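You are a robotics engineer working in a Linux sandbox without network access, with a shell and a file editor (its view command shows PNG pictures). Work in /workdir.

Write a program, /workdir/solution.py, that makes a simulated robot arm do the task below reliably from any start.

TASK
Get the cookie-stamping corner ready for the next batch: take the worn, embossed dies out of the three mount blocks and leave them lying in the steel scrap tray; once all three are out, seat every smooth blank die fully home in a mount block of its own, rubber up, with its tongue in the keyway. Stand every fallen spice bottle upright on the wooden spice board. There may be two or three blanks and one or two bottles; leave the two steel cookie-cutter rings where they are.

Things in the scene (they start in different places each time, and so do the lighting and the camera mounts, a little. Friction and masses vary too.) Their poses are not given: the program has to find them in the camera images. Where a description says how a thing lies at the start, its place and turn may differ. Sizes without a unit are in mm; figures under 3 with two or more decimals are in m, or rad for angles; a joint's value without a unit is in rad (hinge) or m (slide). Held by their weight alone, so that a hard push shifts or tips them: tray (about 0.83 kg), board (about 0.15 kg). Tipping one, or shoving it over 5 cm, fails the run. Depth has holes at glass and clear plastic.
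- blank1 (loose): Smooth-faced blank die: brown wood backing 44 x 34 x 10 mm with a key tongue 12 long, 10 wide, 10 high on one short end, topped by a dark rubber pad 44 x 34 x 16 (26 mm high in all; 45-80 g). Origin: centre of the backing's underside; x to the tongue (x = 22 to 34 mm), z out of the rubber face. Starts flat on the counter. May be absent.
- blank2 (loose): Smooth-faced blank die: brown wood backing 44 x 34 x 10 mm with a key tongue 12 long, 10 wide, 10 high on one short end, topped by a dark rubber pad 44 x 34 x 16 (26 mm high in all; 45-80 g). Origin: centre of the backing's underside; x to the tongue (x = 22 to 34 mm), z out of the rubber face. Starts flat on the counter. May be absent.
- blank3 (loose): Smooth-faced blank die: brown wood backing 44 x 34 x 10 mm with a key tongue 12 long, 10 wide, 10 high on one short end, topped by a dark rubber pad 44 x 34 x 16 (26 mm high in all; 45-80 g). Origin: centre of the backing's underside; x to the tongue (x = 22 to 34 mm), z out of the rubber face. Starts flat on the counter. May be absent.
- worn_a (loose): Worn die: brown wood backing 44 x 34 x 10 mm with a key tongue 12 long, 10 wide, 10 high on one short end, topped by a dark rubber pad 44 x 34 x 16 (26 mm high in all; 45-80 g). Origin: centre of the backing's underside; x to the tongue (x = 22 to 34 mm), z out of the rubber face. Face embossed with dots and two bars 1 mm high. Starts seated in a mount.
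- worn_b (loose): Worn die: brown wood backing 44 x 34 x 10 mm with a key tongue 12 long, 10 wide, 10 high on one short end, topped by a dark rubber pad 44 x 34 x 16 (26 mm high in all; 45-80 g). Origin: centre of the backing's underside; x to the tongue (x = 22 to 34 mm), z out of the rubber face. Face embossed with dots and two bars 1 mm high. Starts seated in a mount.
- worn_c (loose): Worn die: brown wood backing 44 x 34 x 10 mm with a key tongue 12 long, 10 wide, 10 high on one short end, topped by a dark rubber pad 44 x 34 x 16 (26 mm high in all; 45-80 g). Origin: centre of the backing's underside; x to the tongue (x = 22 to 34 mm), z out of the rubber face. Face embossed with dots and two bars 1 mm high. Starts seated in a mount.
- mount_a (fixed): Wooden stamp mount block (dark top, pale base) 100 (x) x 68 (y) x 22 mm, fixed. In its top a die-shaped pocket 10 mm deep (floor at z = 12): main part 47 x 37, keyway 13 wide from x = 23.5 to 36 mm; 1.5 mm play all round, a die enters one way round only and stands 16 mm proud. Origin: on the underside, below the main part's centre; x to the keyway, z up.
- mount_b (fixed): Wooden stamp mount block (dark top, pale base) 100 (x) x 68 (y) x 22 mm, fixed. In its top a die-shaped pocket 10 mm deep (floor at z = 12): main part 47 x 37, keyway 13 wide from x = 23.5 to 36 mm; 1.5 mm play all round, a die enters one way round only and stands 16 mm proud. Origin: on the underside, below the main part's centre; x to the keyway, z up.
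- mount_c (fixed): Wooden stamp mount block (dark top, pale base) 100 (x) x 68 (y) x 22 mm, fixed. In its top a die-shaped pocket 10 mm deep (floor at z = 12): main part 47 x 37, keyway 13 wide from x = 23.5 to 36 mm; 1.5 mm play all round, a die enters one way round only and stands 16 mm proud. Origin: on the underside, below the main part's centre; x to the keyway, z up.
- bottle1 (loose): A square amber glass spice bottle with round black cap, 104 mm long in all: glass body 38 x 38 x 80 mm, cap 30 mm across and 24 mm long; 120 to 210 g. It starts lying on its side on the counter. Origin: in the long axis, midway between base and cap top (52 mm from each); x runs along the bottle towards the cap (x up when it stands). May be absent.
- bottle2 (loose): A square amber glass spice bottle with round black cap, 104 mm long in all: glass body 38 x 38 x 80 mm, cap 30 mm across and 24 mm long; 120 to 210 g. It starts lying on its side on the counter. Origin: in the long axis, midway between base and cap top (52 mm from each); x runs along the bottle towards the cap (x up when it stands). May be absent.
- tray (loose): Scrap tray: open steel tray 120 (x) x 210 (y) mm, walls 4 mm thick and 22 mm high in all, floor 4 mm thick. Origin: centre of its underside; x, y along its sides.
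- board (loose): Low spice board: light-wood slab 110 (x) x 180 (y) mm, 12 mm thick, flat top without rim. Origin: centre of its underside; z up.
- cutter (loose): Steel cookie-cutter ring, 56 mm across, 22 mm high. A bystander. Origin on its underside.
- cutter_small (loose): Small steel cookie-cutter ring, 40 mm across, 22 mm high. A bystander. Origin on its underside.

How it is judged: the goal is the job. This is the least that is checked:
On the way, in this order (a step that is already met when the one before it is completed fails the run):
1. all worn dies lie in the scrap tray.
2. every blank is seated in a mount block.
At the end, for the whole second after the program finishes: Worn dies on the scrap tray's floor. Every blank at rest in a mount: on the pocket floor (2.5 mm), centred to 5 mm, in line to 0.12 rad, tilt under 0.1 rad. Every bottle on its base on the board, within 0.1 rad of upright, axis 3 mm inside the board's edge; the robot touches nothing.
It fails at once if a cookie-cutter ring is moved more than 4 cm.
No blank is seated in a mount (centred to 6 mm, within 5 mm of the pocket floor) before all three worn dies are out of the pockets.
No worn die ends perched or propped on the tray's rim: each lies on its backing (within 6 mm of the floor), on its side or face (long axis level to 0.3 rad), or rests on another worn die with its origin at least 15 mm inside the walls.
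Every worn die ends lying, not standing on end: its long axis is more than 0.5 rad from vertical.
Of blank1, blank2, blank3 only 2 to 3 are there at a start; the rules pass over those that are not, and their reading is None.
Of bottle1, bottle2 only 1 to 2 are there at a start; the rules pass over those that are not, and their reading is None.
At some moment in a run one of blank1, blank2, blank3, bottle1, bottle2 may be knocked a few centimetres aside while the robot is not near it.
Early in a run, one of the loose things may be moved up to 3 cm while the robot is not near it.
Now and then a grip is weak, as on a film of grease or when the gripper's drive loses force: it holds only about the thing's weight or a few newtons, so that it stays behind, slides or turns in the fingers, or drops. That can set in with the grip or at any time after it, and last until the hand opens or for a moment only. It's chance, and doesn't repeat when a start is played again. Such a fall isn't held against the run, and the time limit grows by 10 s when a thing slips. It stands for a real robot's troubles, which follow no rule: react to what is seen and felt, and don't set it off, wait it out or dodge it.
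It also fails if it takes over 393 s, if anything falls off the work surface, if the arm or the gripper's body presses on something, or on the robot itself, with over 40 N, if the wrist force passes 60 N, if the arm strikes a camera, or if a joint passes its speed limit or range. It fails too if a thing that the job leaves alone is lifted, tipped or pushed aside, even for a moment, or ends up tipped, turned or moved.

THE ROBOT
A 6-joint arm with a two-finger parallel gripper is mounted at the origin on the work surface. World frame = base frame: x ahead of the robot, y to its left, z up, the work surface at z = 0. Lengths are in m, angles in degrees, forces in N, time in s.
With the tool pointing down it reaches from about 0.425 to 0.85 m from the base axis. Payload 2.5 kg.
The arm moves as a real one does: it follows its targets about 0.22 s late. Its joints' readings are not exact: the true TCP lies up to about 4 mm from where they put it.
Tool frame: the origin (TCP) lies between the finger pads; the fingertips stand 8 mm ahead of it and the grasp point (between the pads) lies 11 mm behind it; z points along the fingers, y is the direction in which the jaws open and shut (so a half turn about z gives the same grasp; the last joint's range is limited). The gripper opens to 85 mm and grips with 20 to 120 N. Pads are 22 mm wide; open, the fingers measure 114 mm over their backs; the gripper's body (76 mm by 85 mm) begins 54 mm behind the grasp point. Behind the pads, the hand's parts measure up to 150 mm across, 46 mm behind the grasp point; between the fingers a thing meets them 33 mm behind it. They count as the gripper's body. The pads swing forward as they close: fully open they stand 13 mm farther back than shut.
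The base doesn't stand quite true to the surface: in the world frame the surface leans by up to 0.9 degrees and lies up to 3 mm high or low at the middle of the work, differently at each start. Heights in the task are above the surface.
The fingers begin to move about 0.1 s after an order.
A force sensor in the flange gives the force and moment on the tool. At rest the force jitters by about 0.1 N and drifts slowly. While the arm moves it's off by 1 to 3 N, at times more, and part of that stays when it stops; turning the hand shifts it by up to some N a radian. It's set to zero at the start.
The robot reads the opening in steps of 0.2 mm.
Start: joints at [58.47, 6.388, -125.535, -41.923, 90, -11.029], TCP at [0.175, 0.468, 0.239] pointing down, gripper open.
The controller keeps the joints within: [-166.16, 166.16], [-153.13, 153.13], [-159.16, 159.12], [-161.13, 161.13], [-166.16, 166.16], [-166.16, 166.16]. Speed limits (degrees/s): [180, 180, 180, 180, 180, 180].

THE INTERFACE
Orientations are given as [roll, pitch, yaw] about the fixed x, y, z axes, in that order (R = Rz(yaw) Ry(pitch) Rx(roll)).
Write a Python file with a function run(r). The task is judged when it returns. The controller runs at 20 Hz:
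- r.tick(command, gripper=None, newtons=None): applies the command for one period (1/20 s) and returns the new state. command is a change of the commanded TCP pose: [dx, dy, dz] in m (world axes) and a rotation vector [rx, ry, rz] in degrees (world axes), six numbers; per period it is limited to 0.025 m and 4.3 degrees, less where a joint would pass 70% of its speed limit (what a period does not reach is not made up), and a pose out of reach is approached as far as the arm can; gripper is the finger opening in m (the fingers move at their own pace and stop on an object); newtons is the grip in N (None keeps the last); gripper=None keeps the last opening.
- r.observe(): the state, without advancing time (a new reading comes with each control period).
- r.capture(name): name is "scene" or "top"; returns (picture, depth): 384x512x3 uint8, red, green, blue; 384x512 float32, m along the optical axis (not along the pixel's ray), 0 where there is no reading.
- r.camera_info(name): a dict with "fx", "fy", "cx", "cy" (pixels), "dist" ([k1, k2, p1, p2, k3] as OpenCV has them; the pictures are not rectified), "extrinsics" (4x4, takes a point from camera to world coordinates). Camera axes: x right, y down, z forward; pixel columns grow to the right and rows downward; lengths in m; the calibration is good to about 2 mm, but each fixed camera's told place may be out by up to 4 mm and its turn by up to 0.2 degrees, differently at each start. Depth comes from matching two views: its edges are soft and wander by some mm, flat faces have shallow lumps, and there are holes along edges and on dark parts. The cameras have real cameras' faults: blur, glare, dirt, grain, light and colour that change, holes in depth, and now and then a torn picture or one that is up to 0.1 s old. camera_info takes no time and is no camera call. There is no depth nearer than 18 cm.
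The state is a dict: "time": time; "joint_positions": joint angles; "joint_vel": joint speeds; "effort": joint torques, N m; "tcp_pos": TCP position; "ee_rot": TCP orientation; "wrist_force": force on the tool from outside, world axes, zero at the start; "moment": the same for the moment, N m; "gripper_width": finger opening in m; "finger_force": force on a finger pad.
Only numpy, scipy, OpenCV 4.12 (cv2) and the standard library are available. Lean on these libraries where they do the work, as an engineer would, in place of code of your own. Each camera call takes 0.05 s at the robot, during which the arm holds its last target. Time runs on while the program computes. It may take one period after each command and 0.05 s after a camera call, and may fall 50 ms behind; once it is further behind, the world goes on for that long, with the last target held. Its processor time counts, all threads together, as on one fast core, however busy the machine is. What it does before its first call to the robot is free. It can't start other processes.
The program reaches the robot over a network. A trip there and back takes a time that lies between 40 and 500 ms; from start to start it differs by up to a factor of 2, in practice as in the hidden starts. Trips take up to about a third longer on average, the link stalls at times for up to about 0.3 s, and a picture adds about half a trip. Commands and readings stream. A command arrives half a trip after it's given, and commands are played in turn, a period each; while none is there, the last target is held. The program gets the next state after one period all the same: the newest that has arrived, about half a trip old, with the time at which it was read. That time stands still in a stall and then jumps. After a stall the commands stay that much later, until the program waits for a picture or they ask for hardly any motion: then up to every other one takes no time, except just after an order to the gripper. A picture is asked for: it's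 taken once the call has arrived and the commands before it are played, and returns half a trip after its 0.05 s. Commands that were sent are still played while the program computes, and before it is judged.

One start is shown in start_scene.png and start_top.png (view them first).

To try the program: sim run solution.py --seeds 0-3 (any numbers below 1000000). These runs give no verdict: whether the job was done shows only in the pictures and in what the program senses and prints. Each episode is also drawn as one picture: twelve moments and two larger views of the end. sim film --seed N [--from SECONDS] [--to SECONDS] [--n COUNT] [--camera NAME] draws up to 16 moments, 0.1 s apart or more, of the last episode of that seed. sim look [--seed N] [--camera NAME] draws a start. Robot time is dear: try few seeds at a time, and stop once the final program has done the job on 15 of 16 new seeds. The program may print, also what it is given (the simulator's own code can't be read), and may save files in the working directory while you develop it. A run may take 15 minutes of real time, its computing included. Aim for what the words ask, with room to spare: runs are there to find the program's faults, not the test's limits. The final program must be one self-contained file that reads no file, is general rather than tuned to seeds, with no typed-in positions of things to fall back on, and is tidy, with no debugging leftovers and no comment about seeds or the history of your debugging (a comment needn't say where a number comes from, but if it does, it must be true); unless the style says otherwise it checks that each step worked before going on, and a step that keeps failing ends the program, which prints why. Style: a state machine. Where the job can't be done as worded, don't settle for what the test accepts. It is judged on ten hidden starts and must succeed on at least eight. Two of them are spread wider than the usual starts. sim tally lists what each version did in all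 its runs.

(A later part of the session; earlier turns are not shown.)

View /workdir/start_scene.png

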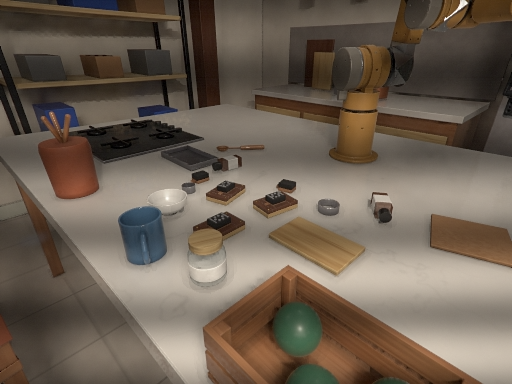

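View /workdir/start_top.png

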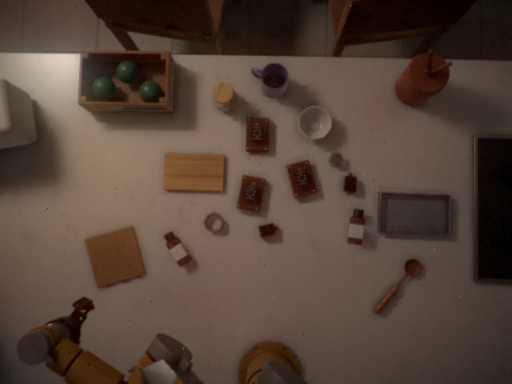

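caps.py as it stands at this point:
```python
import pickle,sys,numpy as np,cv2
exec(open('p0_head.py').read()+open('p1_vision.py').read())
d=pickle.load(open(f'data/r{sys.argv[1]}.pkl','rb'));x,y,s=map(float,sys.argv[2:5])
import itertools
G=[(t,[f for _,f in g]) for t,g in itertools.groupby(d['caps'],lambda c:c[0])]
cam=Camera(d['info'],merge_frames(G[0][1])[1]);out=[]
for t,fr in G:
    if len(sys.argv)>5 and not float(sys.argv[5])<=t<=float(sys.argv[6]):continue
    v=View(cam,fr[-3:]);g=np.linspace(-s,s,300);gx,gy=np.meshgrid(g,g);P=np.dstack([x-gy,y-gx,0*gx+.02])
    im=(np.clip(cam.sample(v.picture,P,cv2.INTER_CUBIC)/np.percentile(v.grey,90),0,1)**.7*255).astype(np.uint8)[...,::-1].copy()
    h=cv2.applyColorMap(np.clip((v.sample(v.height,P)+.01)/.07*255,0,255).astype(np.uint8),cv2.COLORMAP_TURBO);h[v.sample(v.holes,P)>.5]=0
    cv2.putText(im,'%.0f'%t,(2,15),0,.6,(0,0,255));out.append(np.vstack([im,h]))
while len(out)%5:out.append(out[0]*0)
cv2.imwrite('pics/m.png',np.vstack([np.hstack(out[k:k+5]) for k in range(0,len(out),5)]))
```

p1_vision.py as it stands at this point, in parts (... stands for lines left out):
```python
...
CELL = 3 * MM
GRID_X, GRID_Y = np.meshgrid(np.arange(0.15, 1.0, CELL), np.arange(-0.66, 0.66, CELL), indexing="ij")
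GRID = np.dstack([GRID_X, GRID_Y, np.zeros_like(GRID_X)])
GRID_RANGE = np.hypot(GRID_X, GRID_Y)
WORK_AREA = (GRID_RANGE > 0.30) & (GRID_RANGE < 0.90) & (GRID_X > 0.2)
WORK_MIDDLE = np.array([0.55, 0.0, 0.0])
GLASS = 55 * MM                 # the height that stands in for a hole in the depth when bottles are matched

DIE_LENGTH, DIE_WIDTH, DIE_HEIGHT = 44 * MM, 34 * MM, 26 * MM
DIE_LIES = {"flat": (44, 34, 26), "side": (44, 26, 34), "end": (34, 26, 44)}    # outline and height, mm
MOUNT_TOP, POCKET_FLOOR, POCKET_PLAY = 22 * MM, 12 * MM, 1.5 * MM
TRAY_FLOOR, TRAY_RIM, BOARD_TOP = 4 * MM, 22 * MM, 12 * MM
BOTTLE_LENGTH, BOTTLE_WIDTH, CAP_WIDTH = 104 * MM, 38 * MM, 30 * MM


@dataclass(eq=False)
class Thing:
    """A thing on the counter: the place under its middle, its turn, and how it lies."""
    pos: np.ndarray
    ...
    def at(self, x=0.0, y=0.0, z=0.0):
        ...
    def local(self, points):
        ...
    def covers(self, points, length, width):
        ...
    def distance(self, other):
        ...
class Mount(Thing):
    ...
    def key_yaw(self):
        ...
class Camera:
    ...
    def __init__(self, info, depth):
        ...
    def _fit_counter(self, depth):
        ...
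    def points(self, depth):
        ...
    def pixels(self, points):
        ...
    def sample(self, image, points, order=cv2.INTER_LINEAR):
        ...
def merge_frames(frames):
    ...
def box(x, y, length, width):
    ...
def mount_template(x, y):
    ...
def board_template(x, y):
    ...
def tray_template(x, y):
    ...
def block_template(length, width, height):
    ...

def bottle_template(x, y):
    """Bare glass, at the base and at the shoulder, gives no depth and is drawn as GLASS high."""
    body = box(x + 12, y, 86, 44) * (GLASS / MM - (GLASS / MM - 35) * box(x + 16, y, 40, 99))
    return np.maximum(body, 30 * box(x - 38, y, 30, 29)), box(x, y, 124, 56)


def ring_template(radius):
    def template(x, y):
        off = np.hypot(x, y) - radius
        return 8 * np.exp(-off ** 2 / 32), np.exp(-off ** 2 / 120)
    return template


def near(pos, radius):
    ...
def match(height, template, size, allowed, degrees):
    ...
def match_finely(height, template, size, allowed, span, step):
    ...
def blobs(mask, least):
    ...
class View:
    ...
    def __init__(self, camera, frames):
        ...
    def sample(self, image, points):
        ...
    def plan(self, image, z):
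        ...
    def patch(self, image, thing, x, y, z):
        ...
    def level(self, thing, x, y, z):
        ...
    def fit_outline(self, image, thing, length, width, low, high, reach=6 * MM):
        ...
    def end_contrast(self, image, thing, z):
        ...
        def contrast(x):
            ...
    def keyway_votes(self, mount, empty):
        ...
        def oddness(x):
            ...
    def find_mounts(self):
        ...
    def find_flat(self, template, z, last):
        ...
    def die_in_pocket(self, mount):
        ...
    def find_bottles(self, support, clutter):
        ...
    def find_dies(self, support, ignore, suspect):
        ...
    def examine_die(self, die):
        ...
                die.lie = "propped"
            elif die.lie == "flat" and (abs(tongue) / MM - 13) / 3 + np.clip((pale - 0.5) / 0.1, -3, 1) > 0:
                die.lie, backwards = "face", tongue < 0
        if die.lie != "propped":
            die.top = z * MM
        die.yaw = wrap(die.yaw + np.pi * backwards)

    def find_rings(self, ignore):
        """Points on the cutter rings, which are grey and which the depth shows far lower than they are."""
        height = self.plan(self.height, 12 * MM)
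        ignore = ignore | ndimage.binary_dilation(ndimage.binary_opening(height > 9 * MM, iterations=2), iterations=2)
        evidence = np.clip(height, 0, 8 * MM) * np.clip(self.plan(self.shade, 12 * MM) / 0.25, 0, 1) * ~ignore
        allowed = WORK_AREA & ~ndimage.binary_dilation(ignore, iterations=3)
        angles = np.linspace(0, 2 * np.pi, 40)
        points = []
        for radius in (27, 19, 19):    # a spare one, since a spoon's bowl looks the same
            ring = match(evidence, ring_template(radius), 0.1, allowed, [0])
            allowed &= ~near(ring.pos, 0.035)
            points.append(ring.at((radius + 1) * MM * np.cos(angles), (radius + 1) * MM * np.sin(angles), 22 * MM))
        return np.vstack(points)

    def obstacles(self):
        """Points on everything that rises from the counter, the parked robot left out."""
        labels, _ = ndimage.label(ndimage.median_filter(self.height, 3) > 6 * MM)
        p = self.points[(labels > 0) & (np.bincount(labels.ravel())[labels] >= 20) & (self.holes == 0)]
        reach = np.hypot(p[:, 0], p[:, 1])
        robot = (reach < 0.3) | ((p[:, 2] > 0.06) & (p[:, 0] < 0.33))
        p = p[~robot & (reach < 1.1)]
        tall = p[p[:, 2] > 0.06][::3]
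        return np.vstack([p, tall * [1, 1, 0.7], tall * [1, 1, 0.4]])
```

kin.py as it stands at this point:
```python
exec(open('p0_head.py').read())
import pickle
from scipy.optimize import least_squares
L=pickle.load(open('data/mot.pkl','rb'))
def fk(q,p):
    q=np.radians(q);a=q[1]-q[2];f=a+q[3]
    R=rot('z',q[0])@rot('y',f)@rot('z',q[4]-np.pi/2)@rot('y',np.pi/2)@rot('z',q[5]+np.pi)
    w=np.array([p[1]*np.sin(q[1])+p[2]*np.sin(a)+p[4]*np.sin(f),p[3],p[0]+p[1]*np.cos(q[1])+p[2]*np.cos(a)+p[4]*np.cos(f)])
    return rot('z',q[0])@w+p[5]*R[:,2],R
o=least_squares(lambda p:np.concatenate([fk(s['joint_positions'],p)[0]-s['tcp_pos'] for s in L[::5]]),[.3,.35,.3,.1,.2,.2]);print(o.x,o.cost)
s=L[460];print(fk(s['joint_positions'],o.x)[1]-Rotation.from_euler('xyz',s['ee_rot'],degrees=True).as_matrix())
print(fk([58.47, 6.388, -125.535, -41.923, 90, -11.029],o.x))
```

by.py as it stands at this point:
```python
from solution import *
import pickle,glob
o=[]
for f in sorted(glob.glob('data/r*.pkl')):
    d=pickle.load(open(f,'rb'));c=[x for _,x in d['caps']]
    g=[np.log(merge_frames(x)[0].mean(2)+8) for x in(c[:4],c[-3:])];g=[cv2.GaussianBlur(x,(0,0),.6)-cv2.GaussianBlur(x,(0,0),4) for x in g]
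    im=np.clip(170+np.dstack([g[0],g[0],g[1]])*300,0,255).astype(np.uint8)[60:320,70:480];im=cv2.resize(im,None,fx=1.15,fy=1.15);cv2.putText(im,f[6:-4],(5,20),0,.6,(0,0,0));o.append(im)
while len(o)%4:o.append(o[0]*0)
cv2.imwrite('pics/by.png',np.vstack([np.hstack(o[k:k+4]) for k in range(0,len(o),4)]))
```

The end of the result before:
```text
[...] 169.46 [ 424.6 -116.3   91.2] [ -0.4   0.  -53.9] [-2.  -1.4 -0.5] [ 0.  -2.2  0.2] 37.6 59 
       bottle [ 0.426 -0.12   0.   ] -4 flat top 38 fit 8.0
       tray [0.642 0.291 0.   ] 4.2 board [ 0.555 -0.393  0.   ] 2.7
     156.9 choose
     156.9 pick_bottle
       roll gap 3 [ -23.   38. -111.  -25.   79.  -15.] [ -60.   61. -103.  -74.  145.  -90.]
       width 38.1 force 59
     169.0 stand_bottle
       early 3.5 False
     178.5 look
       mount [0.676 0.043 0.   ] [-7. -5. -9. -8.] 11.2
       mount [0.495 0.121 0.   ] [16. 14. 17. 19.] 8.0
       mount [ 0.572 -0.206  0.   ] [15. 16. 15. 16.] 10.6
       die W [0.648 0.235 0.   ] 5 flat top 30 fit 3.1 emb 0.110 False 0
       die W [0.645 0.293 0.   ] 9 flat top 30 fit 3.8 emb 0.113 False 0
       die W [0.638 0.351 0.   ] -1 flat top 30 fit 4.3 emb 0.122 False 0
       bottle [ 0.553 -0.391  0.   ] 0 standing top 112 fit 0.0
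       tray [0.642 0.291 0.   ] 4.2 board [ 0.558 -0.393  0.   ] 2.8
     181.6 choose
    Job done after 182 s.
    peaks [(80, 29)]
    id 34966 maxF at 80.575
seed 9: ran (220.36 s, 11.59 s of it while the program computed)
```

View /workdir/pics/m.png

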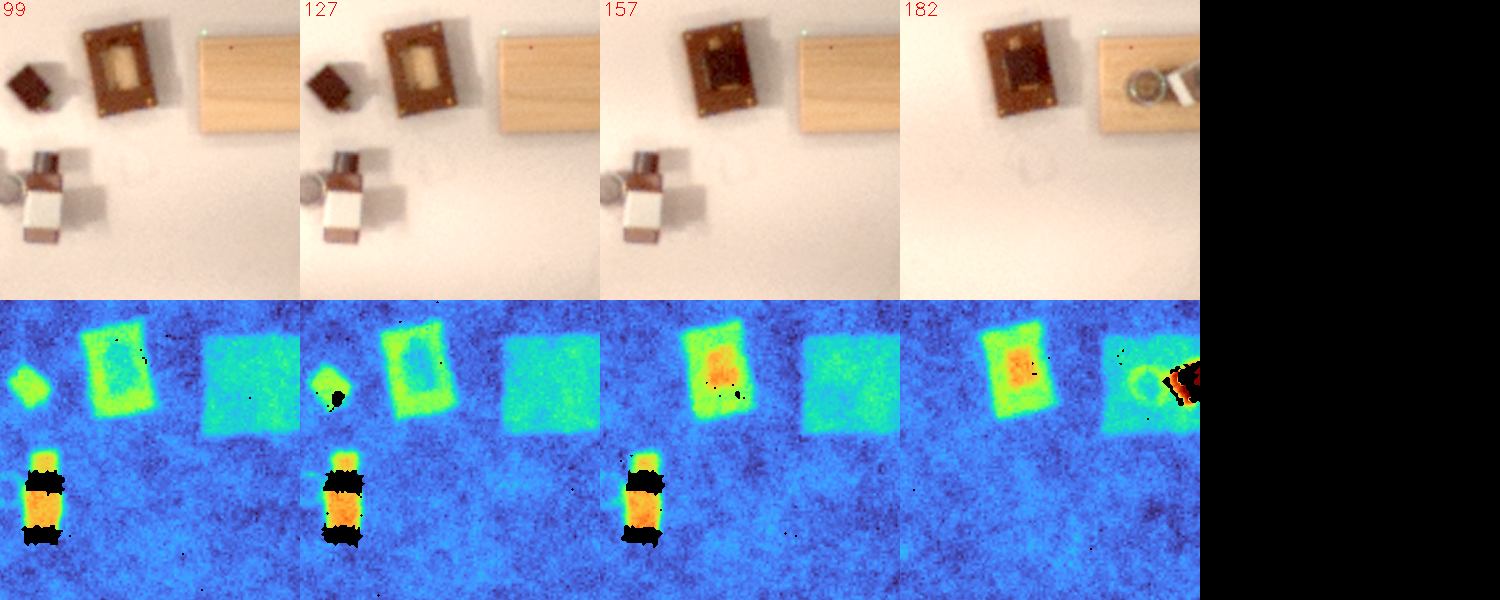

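```bash
cd /workdir; python3 - <<'E'
s=open('p1_vision.py').read()
a=s.index('def ring_template');b=s.index('def near(')
s=s[:a]+s[b:]
a=s.index('    def find_rings');b=s.index('    def obstacles')
s=s[:a]+'''    def find_rings(self, hidden):
        """The cutter rings as (place, radius).  They are grey, and the depth shows them far lower than they are.
        Cells that other things cover count neither for nor against a ring."""
        height = self.plan(self.height, 12 * MM)
        hidden = hidden | ndimage.binary_dilation(ndimage.binary_opening(height > 10 * MM, iterations=3))
        evidence = np.clip(height / (7 * MM), 0, 1) * np.clip(self.plan(self.shade, 12 * MM) / 0.2, 0, 1)
        evidence = np.where(hidden, 0, evidence - 0.3).astype(np.float32)
        distance = np.hypot(*np.mgrid[-14:15, -14:15]) * CELL
        scores = []
        for radius in RING_RADII:
            off = distance - radius + 1 * MM
            wall, beside = (np.exp(-(off / width) ** 2) for width in (4.5 * MM, 9 * MM))
            kernel = wall / wall.sum() - 0.5 * beside / beside.sum()
            scores.append(cv2.filter2D(evidence, -1, kernel) * (WORK_AREA & ~hidden))
        scores, rings = np.array(scores), []
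        for _ in range(4):      # more than there are, since other things, such as a spoon's bowl, look alike
            size, *cell = np.unravel_index(np.argmax(scores), scores.shape)
            if scores.max() < RING_SCORE:
                break
            rings.append((GRID[tuple(cell)], RING_RADII[size]))
            rings[-1] += (scores.max(),)  # DBG
            scores[:, near(rings[-1][0], RING_RADII[size] + 15 * MM)] = 0
        return rings

'''+s[b:]
s=s.replace("BOTTLE_LENGTH, BOTTLE_WIDTH, CAP_WIDTH =","RING_RADII, RING_HEIGHT, RING_SCORE = (28 * MM, 20 * MM), 22 * MM, 0.0\nBOTTLE_LENGTH, BOTTLE_WIDTH, CAP_WIDTH =")
open('p1_vision.py','w').write(s)
E
cat > t7.py <<'E'
import pickle,glob,sys
exec(open('p0_head.py').read()+open('p1_vision.py').read())
out=[]
for f in sorted(glob.glob('data/r*.pkl')):
    d=pickle.load(open(f,'rb'))
    G=[[f for _,f in g] for t,g in itertools.groupby(d['caps'],lambda c:c[0])]
    cam=Camera(d['info'],merge_frames(G[0])[1]);T=B=M=None;R=[]
    for g in G:
        v=View(cam,g[-3:]);M=M or v.find_mounts();T=v.find_flat(tray_template,.02,T);B=v.find_flat(board_template,.012,B)
        sup=.004*T.covers(GRID,.12,.21)+.012*B.covers(GRID,.11,.18);hid=T.covers(GRID,.128,.218)|B.covers(GRID,.114,.184)
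        for m in M:sup[m.covers(GRID,.1,.068)]=.022;hid|=m.covers(GRID,.104,.072)
        for b in v.find_bottles(sup,sup>1):hid|=b.covers(GRID,.108,.044)
        r=v.find_rings(hid);R+=[(p,rad,sc) for p,rad,sc in r]
    C=[]
    for p,rad,sc in R:
        for c in C:
            if np.linalg.norm(c[0][0]-p)<.012:c.append((p,rad,sc));break
        else:C.append([(p,rad,sc)])
    print(f,len(G),' | '.join('(%.2f %.2f) r%s n%d s%.2f-%.2f sp%.0f'%(*c[0][0][:2],sorted({round(x[1]*1e3) for x in c}),len(c),min(x[2] for x in c),max(x[2] for x in c),1e3*np.ptp([x[0] for x in c],axis=0).max()) for c in C if len(c)>2 or max(x[2] for x in c)>.12))
E
python3 t7.py
```

```text
data/r11811.pkl 8 (0.40 -0.49) r[20] n6 s0.36-0.38 sp3 | (0.35 0.53) r[20] n1 s0.37-0.37 sp0 | (0.39 0.44) r[20, 28] n5 s0.36-0.37 sp9 | (0.29 0.47) r[20] n4 s0.36-0.37 sp9 | (0.36 -0.66) r[20] n2 s0.36-0.38 sp9 | (0.37 0.54) r[20] n5 s0.36-0.37 sp3 | (0.31 -0.62) r[20] n1 s0.38-0.38 sp0 | (0.40 0.44) r[20] n3 s0.37-0.37 sp3 | (0.37 0.43) r[20] n2 s0.36-0.36 sp9 | (0.34 -0.62) r[20] n1 s0.37-0.37 sp0 | (0.49 -0.63) r[20] n1 s0.37-0.37 sp0 | (0.50 -0.66) r[28] n1 s0.37-0.37 sp0
data/r3028.pkl 7 (0.38 -0.66) r[20] n2 s0.35-0.38 sp9 | (0.55 -0.62) r[20] n1 s0.36-0.36 sp0 | (0.37 0.53) r[20] n3 s0.35-0.35 sp6 | (0.39 0.46) r[20] n1 s0.34-0.34 sp0 | (0.58 -0.66) r[20] n2 s0.36-0.37 sp6 | (0.40 0.44) r[20] n5 s0.34-0.37 sp6 | (0.29 0.51) r[20] n1 s0.33-0.33 sp0 | (0.37 -0.47) r[20] n1 s0.35-0.35 sp0 | (0.37 0.52) r[20] n1 s0.35-0.35 sp0 | (0.62 -0.62) r[20] n1 s0.37-0.37 sp0 | (0.56 -0.66) r[20] n1 s0.37-0.37 sp0 | (0.30 0.41) r[20] n4 s0.33-0.35 sp3 | (0.60 -0.65) r[28] n1 s0.36-0.36 sp0 | (0.40 -0.66) r[20] n1 s0.36-0.36 sp0 | (0.44 -0.66) r[20] n1 s0.36-0.36 sp0 | (0.36 0.42) r[20] n1 s0.34-0.34 sp0 | (0.57 -0.62) r[20] n1 s0.35-0.35 sp0
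data/r34966.pkl 7 (0.47 -0.66) r[20] n4 s0.37-0.38 sp15 | (0.33 -0.66) r[20] n2 s0.36-0.37 sp3 | (0.38 -0.66) r[20] n1 s0.37-0.37 sp0 | (0.39 0.48) r[20] n5 s0.36-0.37 sp9 | (0.36 -0.66) r[20, 28] n2 s0.37-0.37 sp3 | (0.39 0.43) r[20] n5 s0.35-0.37 sp9 | (0.30 0.41) r[20] n3 s0.35-0.36 sp9 | (0.43 -0.51) r[20] n2 s0.36-0.37 sp3 | (0.41 -0.66) r[20] n1 s0.38-0.38 sp0 | (0.48 -0.66) r[20] n1 s0.37-0.37 sp0 | (0.35 0.53) r[20] n1 s0.35-0.35 sp0 | (0.32 -0.66) r[20] n1 s0.37-0.37 sp0
data/r40313.pkl 6 (0.55 -0.62) r[20] n1 s0.38-0.38 sp0 | (0.51 -0.21) r[20] n2 s0.36-0.37 sp3 | (0.28 0.50) r[20] n2 s0.36-0.36 sp9 | (0.33 0.51) r[20] n1 s0.35-0.35 sp0 | (0.28 0.46) r[20] n3 s0.36-0.37 sp3 | (0.35 -0.38) r[20] n4 s0.36-0.39 sp3 | (0.39 0.45) r[20] n1 s0.36-0.36 sp0 | (0.41 -0.66) r[20] n1 s0.38-0.38 sp0 | (0.28 0.45) r[20] n1 s0.36-0.36 sp0 | (0.30 0.40) r[20] n3 s0.35-0.36 sp6 | (0.53 -0.66) r[20] n1 s0.36-0.36 sp0 | (0.26 0.50) r[20] n2 s0.36-0.37 sp3 | (0.38 0.47) r[20] n1 s0.35-0.35 sp0 | (0.50 -0.66) r[20] n1 s0.37-0.37 sp0
data/r43356.pkl 10 (0.59 -0.66) r[20] n5 s0.37-0.38 sp15 | (0.33 0.42) r[20] n5 s0.35-0.37 sp6 | (0.66 0.08) r[28] n1 s0.35-0.35 sp0 | (0.31 0.52) r[20] n4 s0.34-0.36 sp9 | (0.61 -0.62) r[20] n2 s0.36-0.37 sp6 | (0.60 -0.66) r[20] n1 s0.37-0.37 sp0 | (0.32 0.41) r[20, 28] n4 s0.34-0.36 sp12 | (0.33 0.53) r[20] n2 s0.35-0.36 sp9 | (0.39 0.44) r[20] n4 s0.34-0.36 sp9 | (0.40 -0.53) r[20] n4 s0.34-0.38 sp3 | (0.36 0.42) r[20] n1 s0.36-0.36 sp0 | (0.39 0.45) r[20] n1 s0.35-0.35 sp0 | (0.36 0.53) r[20] n1 s0.34-0.34 sp0 | (0.29 0.44) r[20] n2 s0.34-0.36 sp9 | (0.51 -0.10) r[20] n1 s0.36-0.36 sp0 | (0.59 -0.65) r[20] n1 s0.37-0.37 sp0 | (0.29 0.43) r[20] n1 s0.36-0.36 sp0
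data/r47648.pkl 10 (0.61 -0.66) r[20] n3 s0.37-0.38 sp3 | (0.47 -0.66) r[20] n2 s0.37-0.38 sp3 | (0.56 -0.10) r[20] n8 s0.35-0.38 sp3 | (0.41 -0.49) r[20] n4 s0.35-0.37 sp3 | (0.28 0.50) r[20] n7 s0.36-0.37 sp6 | (0.48 -0.66) r[20] n1 s0.37-0.37 sp0 | (0.38 0.49) r[20] n3 s0.35-0.36 sp9 | (0.49 -0.66) r[20] n1 s0.39-0.39 sp0 | (0.64 -0.62) r[20] n1 s0.36-0.36 sp0 | (0.59 -0.66) r[20] n3 s0.37-0.37 sp6 | (0.38 0.50) r[20] n1 s0.36-0.36 sp0 | (0.37 0.52) r[20, 28] n2 s0.35-0.35 sp9 | (0.30 0.41) r[20] n1 s0.36-0.36 sp0 | (0.39 -0.66) r[20] n1 s0.36-0.36 sp0 | (0.37 -0.63) r[20] n1 s0.36-0.36 sp0 | (0.45 -0.66) r[28] n1 s0.34-0.34 sp0
data/r50474.pkl 10 (0.44 -0.50) r[20] n7 s0.35-0.39 sp3 | (0.27 0.50) r[20] n6 s0.35-0.37 sp6 | (0.61 -0.66) r[20] n1 s0.36-0.36 sp0 | (0.37 0.53) r[20] n3 s0.32-0.36 sp3 | (0.28 0.51) r[20] n2 s0.35-0.35 sp3 | (0.39 0.49) r[20] n1 s0.34-0.34 sp0 | (0.40 -0.66) r[20] n2 s0.35-0.37 sp3 | (0.52 -0.65) r[20] n1 s0.35-0.35 sp0 | (0.29 0.51) r[20] n2 s0.34-0.35 sp3 | (0.27 0.49) r[20] n2 s0.35-0.36 sp3 | (0.30 0.41) r[20] n4 s0.35-0.37 sp12 | (0.53 -0.62) r[20] n4 s0.35-0.37 sp6 | (0.50 -0.66) r[20] n3 s0.37-0.38 sp9 | (0.39 -0.66) r[20] n1 s0.38-0.38 sp0 | (0.31 -0.66) r[20] n1 s0.38-0.38 sp0
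data/r60779.pkl 9 (0.48 -0.12) r[20] n7 s0.36-0.40 sp0 | (0.31 0.40) r[20] n2 s0.35-0.36 sp9 | (0.37 0.53) r[20] n2 s0.34-0.35 sp3 | (0.39 -0.51) r[20] n7 s0.34-0.39 sp3 | (0.65 -0.62) r[20] n2 s0.36-0.36 sp3 | (0.52 -0.62) r[20] n3 s0.36-0.37 sp9 | (0.29 0.42) r[20] n1 s0.36-0.36 sp0 | (0.39 0.43) r[20] n4 s0.35-0.36 sp12 | (0.29 0.47) r[20] n2 s0.34-0.35 sp3 | (0.38 0.46) r[20] n1 s0.36-0.36 sp0 | (0.47 -0.66) r[20] n2 s0.37-0.38 sp0 | (0.31 0.41) r[28] n1 s0.36-0.36 sp0 | (0.30 -0.66) r[20] n1 s0.38-0.38 sp0 | (0.51 -0.66) r[20] n1 s0.36-0.36 sp0
data/r6228.pkl 10 (0.28 0.50) r[20] n5 s0.36-0.36 sp12 | (0.41 -0.46) r[20] n3 s0.35-0.38 sp3 | (0.35 0.42) r[20] n1 s0.34-0.34 sp0 | (0.29 0.40) r[20] n5 s0.34-0.37 sp6 | (0.38 0.48) r[20] n1 s0.36-0.36 sp0 | (0.30 0.41) r[20, 28] n2 s0.33-0.35 sp9 | (0.28 0.44) r[20] n3 s0.36-0.37 sp3 | (0.30 -0.62) r[20] n1 s0.36-0.36 sp0 | (0.53 -0.05) r[20] n7 s0.32-0.38 sp0 | (0.30 0.51) r[20] n3 s0.35-0.36 sp6 | (0.28 0.47) r[20] n1 s0.35-0.35 sp0 | (0.29 0.50) r[20] n1 s0.35-0.35 sp0 | (0.30 0.47) r[20] n1 s0.33-0.33 sp0 | (0.26 0.50) r[20] n2 s0.33-0.37 sp0 | (0.28 0.45) r[20] n1 s0.35-0.35 sp0 | (0.56 -0.66) r[20] n1 s0.36-0.36 sp0 | (0.34 0.52) r[20] n1 s0.32-0.32 sp0 | (0.33 0.42) r[20] n1 s0.32-0.32 sp0
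data/r70945.pkl 9 (0.40 0.44) r[20] n5 s0.31-0.34 sp6 | (0.31 0.41) r[20] n9 s0.31-0.35 sp9 | (0.36 0.53) r[20] n4 s0.29-0.31 sp6 | (0.40 -0.52) r[20] n7 s0.29-0.36 sp3 | (0.42 -0.61) r[20] n1 s0.36-0.36 sp0 | (0.44 -0.66) r[20] n1 s0.36-0.36 sp0 | (0.41 -0.66) r[20] n3 s0.34-0.37 sp12 | (0.27 0.50) r[20] n4 s0.29-0.31 sp6 | (0.43 -0.66) r[20] n1 s0.38-0.38 sp0 | (0.30 -0.62) r[20] n1 s0.36-0.36 sp0
data/r73939.pkl 12 (0.40 -0.51) r[20] n7 s0.36-0.40 sp3 | (0.28 0.44) r[20] n2 s0.35-0.36 sp9 | (0.27 0.47) r[20] n1 s0.36-0.36 sp0 | (0.39 0.43) r[20] n6 s0.35-0.37 sp6 | (0.38 0.47) r[20] n2 s0.36-0.36 sp3 | (0.30 0.51) r[20] n7 s0.35-0.37 sp15 | (0.27 0.49) r[20] n4 s0.34-0.36 sp9 | (0.31 0.51) r[20] n2 s0.34-0.36 sp3 | (0.29 0.42) r[20] n1 s0.34-0.34 sp0 | (0.26 0.50) r[20] n1 s0.37-0.37 sp0 | (0.37 0.42) r[20] n1 s0.36-0.36 sp0 | (0.28 0.47) r[20, 28] n3 s0.35-0.36 sp9 | (0.57 -0.66) r[20] n2 s0.37-0.37 sp6 | (0.31 0.41) r[20] n1 s0.35-0.35 sp0 | (0.39 0.44) r[20, 28] n3 s0.34-0.36 sp9 | (0.36 0.42) r[20] n1 s0.36-0.36 sp0 | (0.28 0.51) r[20] n2 s0.35-0.35 sp6 | (0.41 -0.66) r[20] n1 s0.37-0.37 sp0 | (0.38 0.46) r[20] n1 s0.36-0.36 sp0
data/r7425.pkl 9 (0.34 -0.66) r[20] n2 s0.37-0.38 sp9 | (0.30 0.42) r[20] n7 s0.36-0.37 sp12 | (0.39 0.44) r[20] n5 s0.35-0.36 sp6 | (0.30 -0.66) r[20] n2 s0.36-0.37 sp3 | (0.40 -0.51) r[20] n1 s0.37-0.37 sp0 | (0.36 0.54) r[20] n1 s0.37-0.37 sp0 | (0.30 -0.61) r[20] n2 s0.37-0.38 sp3 | (0.43 -0.66) r[20] n2 s0.37-0.38 sp3 | (0.44 -0.61) r[20] n1 s0.36-0.36 sp0 | (0.31 0.53) r[20] n3 s0.36-0.36 sp9 | (0.37 0.52) r[20] n2 s0.35-0.36 sp3 | (0.47 -0.61) r[20] n2 s0.37-0.37 sp9 | (0.53 -0.61) r[20] n1 s0.37-0.37 sp0 | (0.29 0.52) r[20] n2 s0.36-0.36 sp3 | (0.38 0.48) r[20] n1 s0.34-0.34 sp0 | (0.45 -0.66) r[20] n1 s0.37-0.37 sp0 | (0.62 -0.61) r[20] n1 s0.35-0.35 sp0
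data/r81573.pkl 12 (0.39 0.44) r[20] n6 s0.36-0.37 sp9 | (0.66 -0.61) r[20] n1 s0.36-0.36 sp0 | (0.36 0.42) r[20] n2 s0.35-0.35 sp9 | (0.29 0.51) r[20] n6 s0.34-0.36 sp6 | (0.34 0.53) r[20] n1 s0.35-0.35 sp0 | (0.28 0.49) r[20] n2 s0.34-0.36 sp3 | (0.69 0.00) r[28] n1 s0.34-0.34 sp0 | (0.36 -0.52) r[20] n6 s0.35-0.38 sp3 | (0.30 0.41) r[20] n1 s0.34-0.34 sp0 | (0.46 -0.66) r[20] n4 s0.36-0.38 sp12 | (0.38 0.43) r[20] n3 s0.36-0.37 sp6 | (0.40 0.45) r[20] n2 s0.36-0.37 sp3 | (0.64 -0.61) r[20] n6 s0.36-0.38 sp9 | (0.31 -0.61) r[20] n1 s0.35-0.35 sp0 | (0.45 -0.66) r[20] n1 s0.37-0.37 sp0 | (0.43 -0.62) r[20] n1 s0.35-0.35 sp0 | (0.27 0.50) r[20] n1 s0.36-0.36 sp0 | (0.36 0.52) r[28] n1 s0.36-0.36 sp0 | (0.44 -0.66) r[20] n1 s0.36-0.36 sp0 | (0.36 0.53) r[20] n1 s0.35-0.35 sp0
data/r91479.pkl 13 (0.44 -0.53) r[20] n8 s0.36-0.39 sp3 | (0.30 0.41) r[20] n8 s0.36-0.38 sp12 | (0.40 0.43) r[20] n7 s0.34-0.37 sp6 | (0.38 0.50) r[20] n4 s0.35-0.36 sp9 | (0.51 -0.18) r[20] n10 s0.35-0.38 sp3 | (0.27 0.50) r[20] n2 s0.35-0.36 sp3 | (0.34 0.52) r[20] n2 s0.35-0.36 sp3 | (0.53 -0.66) r[20] n2 s0.35-0.38 sp6 | (0.38 0.49) r[20] n2 s0.35-0.36 sp3 | (0.37 0.42) r[20] n2 s0.34-0.35 sp3 | (0.38 0.43) r[20] n1 s0.35-0.35 sp0 | (0.37 0.53) r[20] n2 s0.35-0.36 sp9 | (0.51 -0.66) r[20] n1 s0.37-0.37 sp0 | (0.52 -0.66) r[20] n1 s0.37-0.37 sp0
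data/r91560.pkl 12 (0.32 0.41) r[20] n4 s0.35-0.37 sp9 | (0.59 0.10) r[28] n4 s0.33-0.35 sp3 | (0.37 0.53) r[20] n10 s0.31-0.36 sp9 | (0.39 0.44) r[20] n9 s0.33-0.37 sp15 | (0.27 0.46) r[20] n3 s0.32-0.36 sp12 | (0.30 0.41) r[20] n9 s0.32-0.37 sp9 | (0.27 0.50) r[20] n2 s0.33-0.33 sp3 | (0.40 -0.66) r[20] n2 s0.39-0.39 sp9 | (0.31 0.52) r[20] n1 s0.32-0.32 sp0 | (0.34 0.42) r[20] n2 s0.35-0.36 sp0 | (0.36 0.43) r[20] n1 s0.34-0.34 sp0 | (0.35 0.53) r[20] n1 s0.33-0.33 sp0
```

```bash
cd /workdir && cat p0_head.py p1_vision.py
```

```bash
cd /workdir && cat p3_job.py
```

```bash
cd /workdir && cat t7.py; cat p2_arm.py; grep -n "def ring_template" -A60 solution.py | head -120
```

```text
"""Ready the cookie-stamping corner: worn dies into the tray, blanks into the mounts, bottles onto the board.

The program is a state machine (class Job).  Before every pick it parks the arm and looks from above, and it chooses
the next step from what it sees, so a thing that has slipped or been knocked is simply found again.  The camera and the
joint readings are too coarse for the pockets' play, so each pocket is located by touch, through the worn die in it,
and each blank is squared up between the fingers before it is carried there.
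"""
import itertools
from collections import Counter, deque
from dataclasses import dataclass
from functools import partial

import cv2
import numpy as np
from scipy import ndimage
from scipy.optimize import linear_sum_assignment
from scipy.spatial import cKDTree
from scipy.spatial.transform import Rotation

MM = 1e-3
UP = np.array([0.0, 0.0, 1.0])


class Failure(Exception):
    """A step did not work; the message says why."""


def wrap(angle):
    return (angle + np.pi) % (2 * np.pi) - np.pi


def rot(axis, angle):
    return cv2.Rodrigues(np.eye(3)["xyz".index(axis)] * angle)[0]


def heading(yaw):
    return np.array([np.cos(yaw), np.sin(yaw), 0.0])


# --------------------------------------------------------------------------
# Vision.  Everything is expressed in the counter frame: the world frame,
# leant and shifted so that the counter is the plane z = 0.
# --------------------------------------------------------------------------

CELL = 3 * MM
GRID_X, GRID_Y = np.meshgrid(np.arange(0.15, 1.0, CELL), np.arange(-0.66, 0.66, CELL), indexing="ij")
GRID = np.dstack([GRID_X, GRID_Y, np.zeros_like(GRID_X)])
GRID_RANGE = np.hypot(GRID_X, GRID_Y)
WORK_AREA = (GRID_RANGE > 0.30) & (GRID_RANGE < 0.90) & (GRID_X > 0.2)
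WORK_MIDDLE = np.array([0.55, 0.0, 0.0])
GLASS = 55 * MM                 # the height that stands in for a hole in the depth when bottles are matched

DIE_LENGTH, DIE_WIDTH, DIE_HEIGHT = 44 * MM, 34 * MM, 26 * MM
DIE_LIES = {"flat": (44, 34, 26), "side": (44, 26, 34), "end": (34, 26, 44)}    # outline and height, mm
MOUNT_TOP, POCKET_FLOOR, POCKET_PLAY = 22 * MM, 12 * MM, 1.5 * MM
TRAY_FLOOR, TRAY_RIM, BOARD_TOP = 4 * MM, 22 * MM, 12 * MM
RING_RADII, RING_HEIGHT, RING_SCORE = (28 * MM, 20 * MM), 22 * MM, 0.0
BOTTLE_LENGTH, BOTTLE_WIDTH, CAP_WIDTH = 104 * MM, 38 * MM, 30 * MM


@dataclass(eq=False)
class Thing:
    """A thing on the counter: the place under its middle, its turn, and how it lies."""
    pos: np.ndarray
    yaw: float
    top: float = 0.0
    lie: str = "flat"
    misfit: float = 0.0         # of its template, mm
    size: tuple = (DIE_LENGTH, DIE_WIDTH, DIE_HEIGHT)       # of a die: its outline and height as it lies
    floor: float = 0.0          # height of what it rests on
    embossed: bool = False      # a die whose face shows a pattern
    worn: bool = False
    doubt: int = 0              # looks still due at how it lies, after a move that the robot did not control
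    mount: "Mount" = None       # the mount in whose pocket a die sits

    def at(self, x=0.0, y=0.0, z=0.0):
        """Counter coordinates of points given in the thing's axes."""
        return self.pos + np.stack(np.broadcast_arrays(x, y, z), -1) @ rot("z", self.yaw).T

    def local(self, points):
        return (points - self.pos) @ rot("z", self.yaw)

    def covers(self, points, length, width):
        p = np.abs(self.local(points))
        return (p[..., 0] < length / 2) & (p[..., 1] < width / 2)

    def distance(self, other):
        return np.linalg.norm(self.pos - other.pos)


@dataclass(eq=False)
class Mount(Thing):
    votes: float = 0.0          # evidence that the keyway lies along x rather than against it
    offset: np.ndarray = None   # the pocket's place by touch less its place by sight
    empty: bool = False
    refusals: int = 0           # how often a blank would not go in
    home: bool = False          # the blank in it has been felt to sit on the pocket's floor

    @property
    def key_yaw(self):
        return wrap(self.yaw + np.pi * (self.votes < 0))


class Camera:
    """A fixed camera, placed relative to the counter as its own depth shows it."""

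    def __init__(self, info, depth):
        self.focal = np.array([info["fx"], info["fy"]])
        self.centre = np.array([info["cx"], info["cy"]])
        self.dist = np.asarray(info["dist"], float)
        matrix = np.array([[info["fx"], 0, info["cx"]], [0, info["fy"], info["cy"]], [0, 0, 1]])
        rows, cols = np.indices(depth.shape, dtype=float)
        flat = cv2.undistortPoints(np.dstack([cols, rows]).reshape(-1, 1, 2), matrix, self.dist)
        self.rays = np.dstack([flat.reshape(*depth.shape, 2), np.ones(depth.shape)])
        pose = np.asarray(info["extrinsics"], float)
        self.turn, self.place = pose[:3, :3], pose[:3, 3]
        self.lean, height = self._fit_counter(depth)
        self.turn = self.lean.T @ self.turn
        self.place = self.lean.T @ (self.place - WORK_MIDDLE - height * UP) + WORK_MIDDLE

    def _fit_counter(self, depth):
        p = self.points(depth)[depth > 0] - WORK_MIDDLE
        p = p[(np.abs(p) < [0.3, 0.5, 0.03]).all(1)]
        terms = np.c_[p[:, :2], np.ones(len(p))]
        keep = np.ones(len(p), bool)
        for band in (10, 6, 4, 4):
            plane = np.linalg.lstsq(terms[keep], p[keep, 2], rcond=None)[0]
            keep = np.abs(p[:, 2] - terms @ plane) < band * MM
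        return Rotation.from_rotvec([plane[1], -plane[0], 0]).as_matrix(), plane[2]

    def points(self, depth):
        return (self.rays * depth[..., None]) @ self.turn.T + self.place

    def pixels(self, points):
        p = (points - self.place) @ self.turn
        x, y = p[..., 0] / p[..., 2], p[..., 1] / p[..., 2]
        k1, k2, p1, p2, k3 = self.dist
        r2 = x * x + y * y
        radial = 1 + r2 * (k1 + r2 * (k2 + r2 * k3))
        u = x * radial + 2 * p1 * x * y + p2 * (r2 + 2 * x * x)
        v = y * radial + p1 * (r2 + 2 * y * y) + 2 * p2 * x * y
        return np.stack([u, v], -1) * self.focal + self.centre

    def sample(self, image, points, order=cv2.INTER_LINEAR):
        """The image's values where it shows the given points."""
        uv = self.pixels(points).astype(np.float32)
        values = cv2.remap(image, uv.reshape(-1, uv.shape[-2], 2), None, order, borderMode=cv2.BORDER_REPLICATE)
        return values.reshape(uv.shape[:-1] + image.shape[2:])


def merge_frames(frames):
    """One picture and depth map from several, proof against a torn frame."""
    picture = np.median([f[0] for f in frames], axis=0).astype(np.float32)
    depths = np.array([f[1] for f in frames], np.float32)
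    good = (depths > 0) & (np.abs(depths - np.median(depths, axis=0)) < 12 * MM)
    count = good.sum(0)
    return picture, np.where(2 * count >= len(frames), (depths * good).sum(0) / np.maximum(count, 1), 0)


def box(x, y, length, width):
    """A rectangle's outline, softened as the depth camera shows it: 1 inside, 0 outside."""
    inside = np.minimum(length / 2 - np.abs(x), width / 2 - np.abs(y))
    return np.clip(0.5 + inside / 7.0, 0, 1)


# Templates: (x, y) in mm -> (height in mm as the top camera shows it, weight).

def mount_template(x, y):
    return 22 * box(x, y, 100, 68) + 16 * box(x, y, 44, 34), box(x, y, 116, 84)


def board_template(x, y):
    return 12 * box(x, y, 110, 180), box(x, y, 140, 210)


def tray_template(x, y):
    rim = box(x, y, 123, 213) - box(x, y, 109, 199)
    return 11 * rim + 3 * box(x, y, 109, 199), box(x, y, 142, 232) - 0.8 * box(x, y, 90, 180)


def block_template(length, width, height):
    return lambda x, y: (height * box(x, y, length, width), box(x, y, length + 14, width + 14))


def bottle_template(x, y):
    """Bare glass, at the base and at the shoulder, gives no depth and is drawn as GLASS high."""
    body = box(x + 12, y, 86, 44) * (GLASS / MM - (GLASS / MM - 35) * box(x + 16, y, 40, 99))
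    return np.maximum(body, 30 * box(x - 38, y, 30, 29)), box(x, y, 124, 56)


def near(pos, radius):
    """The grid cells within a radius of a place."""
    return np.hypot(GRID_X - pos[0], GRID_Y - pos[1]) < radius


def match(height, template, size, allowed, degrees):
    """The pose, among the allowed cells and the given turns, at which a template best fits a height map."""
    half = int(size / 2 / CELL) + 1
    rows, cols = np.nonzero(allowed)
    window = np.s_[max(rows.min() - half, 0):rows.max() + half + 1, max(cols.min() - half, 0):cols.max() + half + 1]
    h = (height[window] / MM).astype(np.float32)
    gx, gy = np.mgrid[-half:half + 1, -half:half + 1] * CELL / MM
    best = Thing(None, 0.0, misfit=np.inf)
    for yaw in np.radians(degrees):
        c, s = np.cos(yaw), np.sin(yaw)
        shape, weight = template(c * gx + s * gy, c * gy - s * gx)
        weight = weight / weight.sum()
        cost = cv2.filter2D(h * h, -1, weight) - 2 * cv2.filter2D(h, -1, weight * shape) + (weight * shape ** 2).sum()
        cost[~allowed[window]] = np.inf
        cell = np.unravel_index(np.argmin(cost), cost.shape)
        misfit = np.sqrt(max(cost[cell], 0))
        if misfit < best.misfit:
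            best = Thing(GRID[window][cell].copy(), yaw, misfit=misfit)
    return best


def match_finely(height, template, size, allowed, span, step):
    """`match` over a span of turns, then again in small steps around the best."""
    rough = match(height, template, size, allowed, np.arange(0, span, step))
    turns = np.degrees(rough.yaw) + np.linspace(-0.6, 0.6, 7) * step
    return match(height, template, size, near(rough.pos, 8 * MM), turns)


def blobs(mask, least):
    """The connected parts of a mask that have at least so many cells."""
    labels, _ = ndimage.label(mask)
    sizes = np.bincount(labels.ravel())
    return [labels == k for k in np.nonzero(sizes >= least)[0] if k]


class View:
    """What the top camera shows at one moment."""

    def __init__(self, camera, frames):
        self.camera = camera
        self.picture, depth = merge_frames(frames)
        self.grey = self.picture.mean(2)
        self.holes = (depth == 0).astype(np.float32)
        self.points = camera.points(depth)
        nearest = ndimage.distance_transform_edt(depth == 0, return_distances=False, return_indices=True)
        counter = cv2.blur(cv2.dilate(cv2.blur(self.grey, (5, 5)), np.ones((21, 21))), (21, 21))
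        self.shade = np.clip(1 - self.grey / counter, 0, 1)
        glare = (depth == 0) & (self.shade < 0.1)
        self.height = np.where(glare, 0, self.points[..., 2][tuple(nearest)]).astype(np.float32)

    def sample(self, image, points):
        return self.camera.sample(image, points)

    def plan(self, image, z):
        """An image redrawn on the counter grid, true to place for things at height z."""
        return self.sample(image, GRID + z * UP)

    def patch(self, image, thing, x, y, z):
        """The values over a rectangle in a thing's axes; ranges and height in mm."""
        gx, gy = np.meshgrid(np.linspace(*x, 9), np.linspace(*y, 9))
        return self.sample(image, thing.at(gx * MM, gy * MM, z * MM)).reshape(81, -1)

    def level(self, thing, x, y, z):
        """The height over such a rectangle."""
        return float(np.median(self.patch(self.height, thing, x, y, z)))

    def fit_outline(self, image, thing, length, width, low, high, reach=6 * MM):
        """Refine a box's pose on its outline, where `image` is darker inside than outside."""
        steps = np.arange(-reach, reach + 1e-9, 0.25 * MM)
        for _ in range(3):
            eye = thing.local(self.camera.place)
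            rows, gaps = [], []
            for axis, side in itertools.product((0, 1), (-1, 1)):
                half, extent = ((length / 2, width / 2), (width / 2, length / 2))[axis]
                z = low if side * eye[axis] > half else high
                for part in (-1, 1):
                    along = part * np.linspace(0.4 if axis == 0 else 0.1, 0.85, 7)[:, None] * extent
                    across = side * (half + steps)[None, :]
                    xy = (across, along) if axis == 0 else (along, across)
                    profile = self.camera.sample(image, thing.at(*xy, z), cv2.INTER_CUBIC).mean(0)
                    slope = ndimage.gaussian_filter1d(profile, 5, order=1, mode="nearest")
                    peak = np.maximum(slope - 0.6 * slope.max(), 0) + 1e-9
                    lever = side * along.mean() * (-1 if axis == 0 else 1)
                    rows.append([side * (axis == 0), side * (axis == 1), lever, 1.0])
                    gaps.append(peak @ steps / peak.sum())
            dx, dy, dyaw, _ = np.linalg.lstsq(np.array(rows), np.array(gaps), rcond=None)[0]
            thing.pos, thing.yaw = thing.at(dx, dy), wrap(thing.yaw + dyaw)

    def end_contrast(self, image, thing, z):
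        """How much higher `image` is at the tongue's place than beside it: front end less rear end."""
        def contrast(x):
            middle, left, right = (self.patch(image, thing, x, y, z).mean() for y in ((-3, 3), (10, 15), (-15, -10)))
            return middle - (left + right) / 2
        return contrast((26, 32)) - contrast((-32, -26))

    def keyway_votes(self, mount, empty):
        """Evidence that the keyway lies along the mount's x.  Lit or in shadow it differs from the plain top;
        an empty keyway is also low, and a tongue in it is pale."""
        def oddness(x):
            plain = np.median([self.patch(self.picture, mount, x, y, 22) for y in ((11, 18), (-18, -11))], axis=(0, 1))
            change = (self.patch(self.picture, mount, x, (-5, 5), 20) - plain).reshape(9, 9, 3)
            return np.linalg.norm(cv2.blur(change, (3, 3)), axis=2).mean()

        red = self.picture[..., 0]
        unit = np.percentile(red, 80) / 10
        votes = (oddness((27, 35)) - oddness((-35, -27))) / unit
        if empty:
            return votes - self.end_contrast(self.height, mount, 18) / (4 * MM)
        return votes + self.end_contrast(red, mount, 22) / unit

    def find_mounts(self):
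        """The three mounts, each with its x pointing away from the robot."""
        height = np.clip(self.plan(self.height, 22 * MM), -0.01, 0.06)
        allowed, mounts = WORK_AREA & (height > 0.025), []
        for _ in range(3):
            mount = match(height, mount_template, 0.15, allowed, np.arange(0, 180, 7.5))
            if mount.misfit > 7:
                raise Failure("fewer than three mounts with dies in them are in view")
            allowed &= ~near(mount.pos, 0.06)
            self.fit_outline(self.grey, mount, 100 * MM, 68 * MM, POCKET_FLOOR, MOUNT_TOP)
            mounts.append(Mount(mount.pos, wrap(mount.yaw + np.pi * (heading(mount.yaw) @ mount.pos < 0))))
        return mounts

    def find_flat(self, template, z, last):
        """The tray or the board, sought near where it last was, if it has been seen."""
        height = np.clip(self.plan(self.height, z), -0.005, 0.016)
        return match_finely(height, template, 0.28, WORK_AREA if last is None else near(last.pos, 0.06), 180, 5)

    def die_in_pocket(self, mount):
        """The heights of the four quarters of the pocket's place, above the mount's top."""
        rim = np.median([self.level(mount, x, y, 22) for x, y in (
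            ((-44, -32), (-26, 26)), ((32, 44), (-26, 26)), ((-30, 30), (24, 29)), ((-30, 30), (-29, -24)))])
        return np.array([self.level(mount, x, y, 38) - rim for x in ((-16, -4), (4, 16)) for y in ((-11, -2), (2, 11))])

    def find_bottles(self, support, clutter):
        """Lying bottles, whose glass shows as dark holes in the depth, and standing ones clear of the tall clutter."""
        bottles = []
        high = self.plan(self.height, 0.11)
        for blob in blobs(high > 0.085, 30):
            cap = Thing(GRID[blob].mean(0), 0.0, float(np.percentile(high[blob], 70)), "standing")
            if blob.sum() < 220 and (WORK_AREA & ~clutter)[blob].all() and 0.095 < cap.top < 0.125:
                bottles.append(cap)
        height = self.plan(self.height, 30 * MM)
        glass = (self.plan(self.holes, 20 * MM) > 0.5) & (self.plan(self.shade, 20 * MM) > 0.1)
        solid = cv2.GaussianBlur(np.where(glass, GLASS, np.clip(height - support, -0.01, 0.045)), (0, 0), 0.7)
        low = ndimage.maximum_filter(height, 9) < 0.08
        for blob in blobs(WORK_AREA & low & (ndimage.uniform_filter(solid, 7) > 0.025), 60):
            while (blob & glass).sum() > 25:
                bottle = match_finely(solid, bottle_template, 0.14, blob, 360, 10)
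                bottle.top = self.level(bottle, (-30, -2), (-10, 10), 38)
                bands = min(self.patch(self.holes, bottle, x, (-14, 14), 30).mean() for x in ((-50, -41), (10, 24)))
                if bottle.misfit < 16 and bands > 0.6 and 0.028 < bottle.top < 0.07:
                    if bottle.top < BOTTLE_WIDTH + 5 * MM:
                        bottle.top = BOTTLE_WIDTH
                    bottles.append(bottle)
                blob &= ~bottle.covers(GRID, 0.12, 0.056)
        return bottles

    def find_dies(self, support, ignore, suspect):
        """Loose dies, roughly.  A poor fit, as a propped die gives, counts only in the `suspect` cells."""
        height = np.clip(self.plan(self.height, 28 * MM) - support, -0.01, 0.06)
        height[ignore] = 0
        low = ndimage.maximum_filter(height, 5) < 0.059
        dies = []
        for blob in blobs(WORK_AREA & (ndimage.uniform_filter(height, 3) > 0.016), 45):
            while 45 <= blob.sum() < 900 and ((blob & low).sum() > 0.7 * blob.sum() or (blob & suspect).sum() > 45):
                fits = {lie: match(height, block_template(*size), 0.075, blob, np.arange(0, 180, 7.5))
                        for lie, size in DIE_LIES.items()}
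                lie = min(fits, key=lambda name: fits[name].misfit)
                die = fits[lie]
                inside = die.covers(GRID, 0.052, 0.042)
                if die.misfit > 7 and (inside & suspect).sum() < 60:
                    break
                die.lie, die.size, die.floor = lie, np.array(DIE_LIES[lie]) * MM, float(np.median(support[inside]))
                die.top = self.level(die, (-12, 12), (-8, 8), die.floor / MM + DIE_LIES[lie][2])
                face = self.patch(self.grey, die, (-13, 13), (-8, 8), die.top / MM)
                die.embossed = lie == "flat" and face.std() > 0.045 * (np.percentile(self.grey, 80) - face.mean())
                die.dbg = face.std() / (np.percentile(self.grey, 80) - face.mean())
                dies.append(die)
                height[inside] = 0
                blob &= ~inside
        return dies

    def examine_die(self, die):
        """Refine a die's pose and, if that is in doubt, tell how it lies.
        On its backing or face, x points to the tongue; on its side or end, y points to the rubber."""
        length, width, height = die.size
        z = (die.floor + height) / MM
        red = self.picture[..., 0]
        if die.lie == "flat":
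            if die.floor < MOUNT_TOP:
                self.fit_outline(self.picture[..., 2].copy(), die, length, width, die.floor, z * MM)
            backwards = self.end_contrast(self.picture[..., 2], die, z - 16) > 0
        else:
            left, right = (self.patch(red, die, (-13, 13), y, z).mean() for y in ((3, 9), (-9, -3)))
            backwards = left > right
        if die.doubt and die.lie != "end":
            slope = self.level(die, (8, 16), (-6, 6), z) - self.level(die, (-16, -8), (-6, 6), z)
            if die.lie == "flat":
                across = self.level(die, (-14, 14), (4, 10), z) - self.level(die, (-14, 14), (-10, -4), z)
                slope = np.hypot(slope, across)
            tongue = self.end_contrast(self.height, die, z)
            pale = self.patch(red, die, (-15, 15), (-10, 10), z).mean() / np.percentile(red, 80)
            die.dbg2 = (slope, tongue, pale)
            if die.floor >= MOUNT_TOP or abs(slope) > 7 * MM or abs(die.top - z * MM) > 6 * MM:
                die.lie = "propped"
            elif die.lie == "flat" and (abs(tongue) / MM - 13) / 3 + np.clip((pale - 0.5) / 0.1, -3, 1) > 0:
                die.lie, backwards = "face", tongue < 0
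        if die.lie != "propped":
            die.top = z * MM
        die.yaw = wrap(die.yaw + np.pi * backwards)

    def find_rings(self, hidden):
        """The cutter rings as (place, radius).  They are grey, and the depth shows them far lower than they are.
        Cells that other things cover count neither for nor against a ring."""
        height = self.plan(self.height, 12 * MM)
        hidden = hidden | ndimage.binary_dilation(ndimage.binary_opening(height > 10 * MM, iterations=3))
        evidence = np.clip(height / (7 * MM), 0, 1) * np.clip(self.plan(self.shade, 12 * MM) / 0.2, 0, 1)
        evidence = np.where(hidden, 0, evidence - 0.3).astype(np.float32)
        distance = np.hypot(*np.mgrid[-14:15, -14:15]) * CELL
        scores = []
        for radius in RING_RADII:
            off = distance - radius + 1 * MM
            wall, beside = (np.exp(-(off / width) ** 2) for width in (4.5 * MM, 9 * MM))
            kernel = wall / wall.sum() - 0.5 * beside / beside.sum()
            scores.append(cv2.filter2D(evidence, -1, kernel) * (WORK_AREA & ~hidden))
        scores, rings = np.array(scores), []
        for _ in range(4):      # more than there are, since other things, such as a spoon's bowl, look alike
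            size, *cell = np.unravel_index(np.argmax(scores), scores.shape)
            if scores.max() < RING_SCORE:
                break
            rings.append((GRID[tuple(cell)], RING_RADII[size]))
            rings[-1] += (scores.max(),)  # DBG
            scores[:, near(rings[-1][0], RING_RADII[size] + 15 * MM)] = 0
        return rings

    def obstacles(self):
        """Points on everything that rises from the counter, the parked robot left out."""
        labels, _ = ndimage.label(ndimage.median_filter(self.height, 3) > 6 * MM)
        p = self.points[(labels > 0) & (np.bincount(labels.ravel())[labels] >= 20) & (self.holes == 0)]
        reach = np.hypot(p[:, 0], p[:, 1])
        robot = (reach < 0.3) | ((p[:, 2] > 0.06) & (p[:, 0] < 0.33))
        p = p[~robot & (reach < 1.1)]
        tall = p[p[:, 2] > 0.06][::3]
        return np.vstack([p, tall * [1, 1, 0.7], tall * [1, 1, 0.4]])
```

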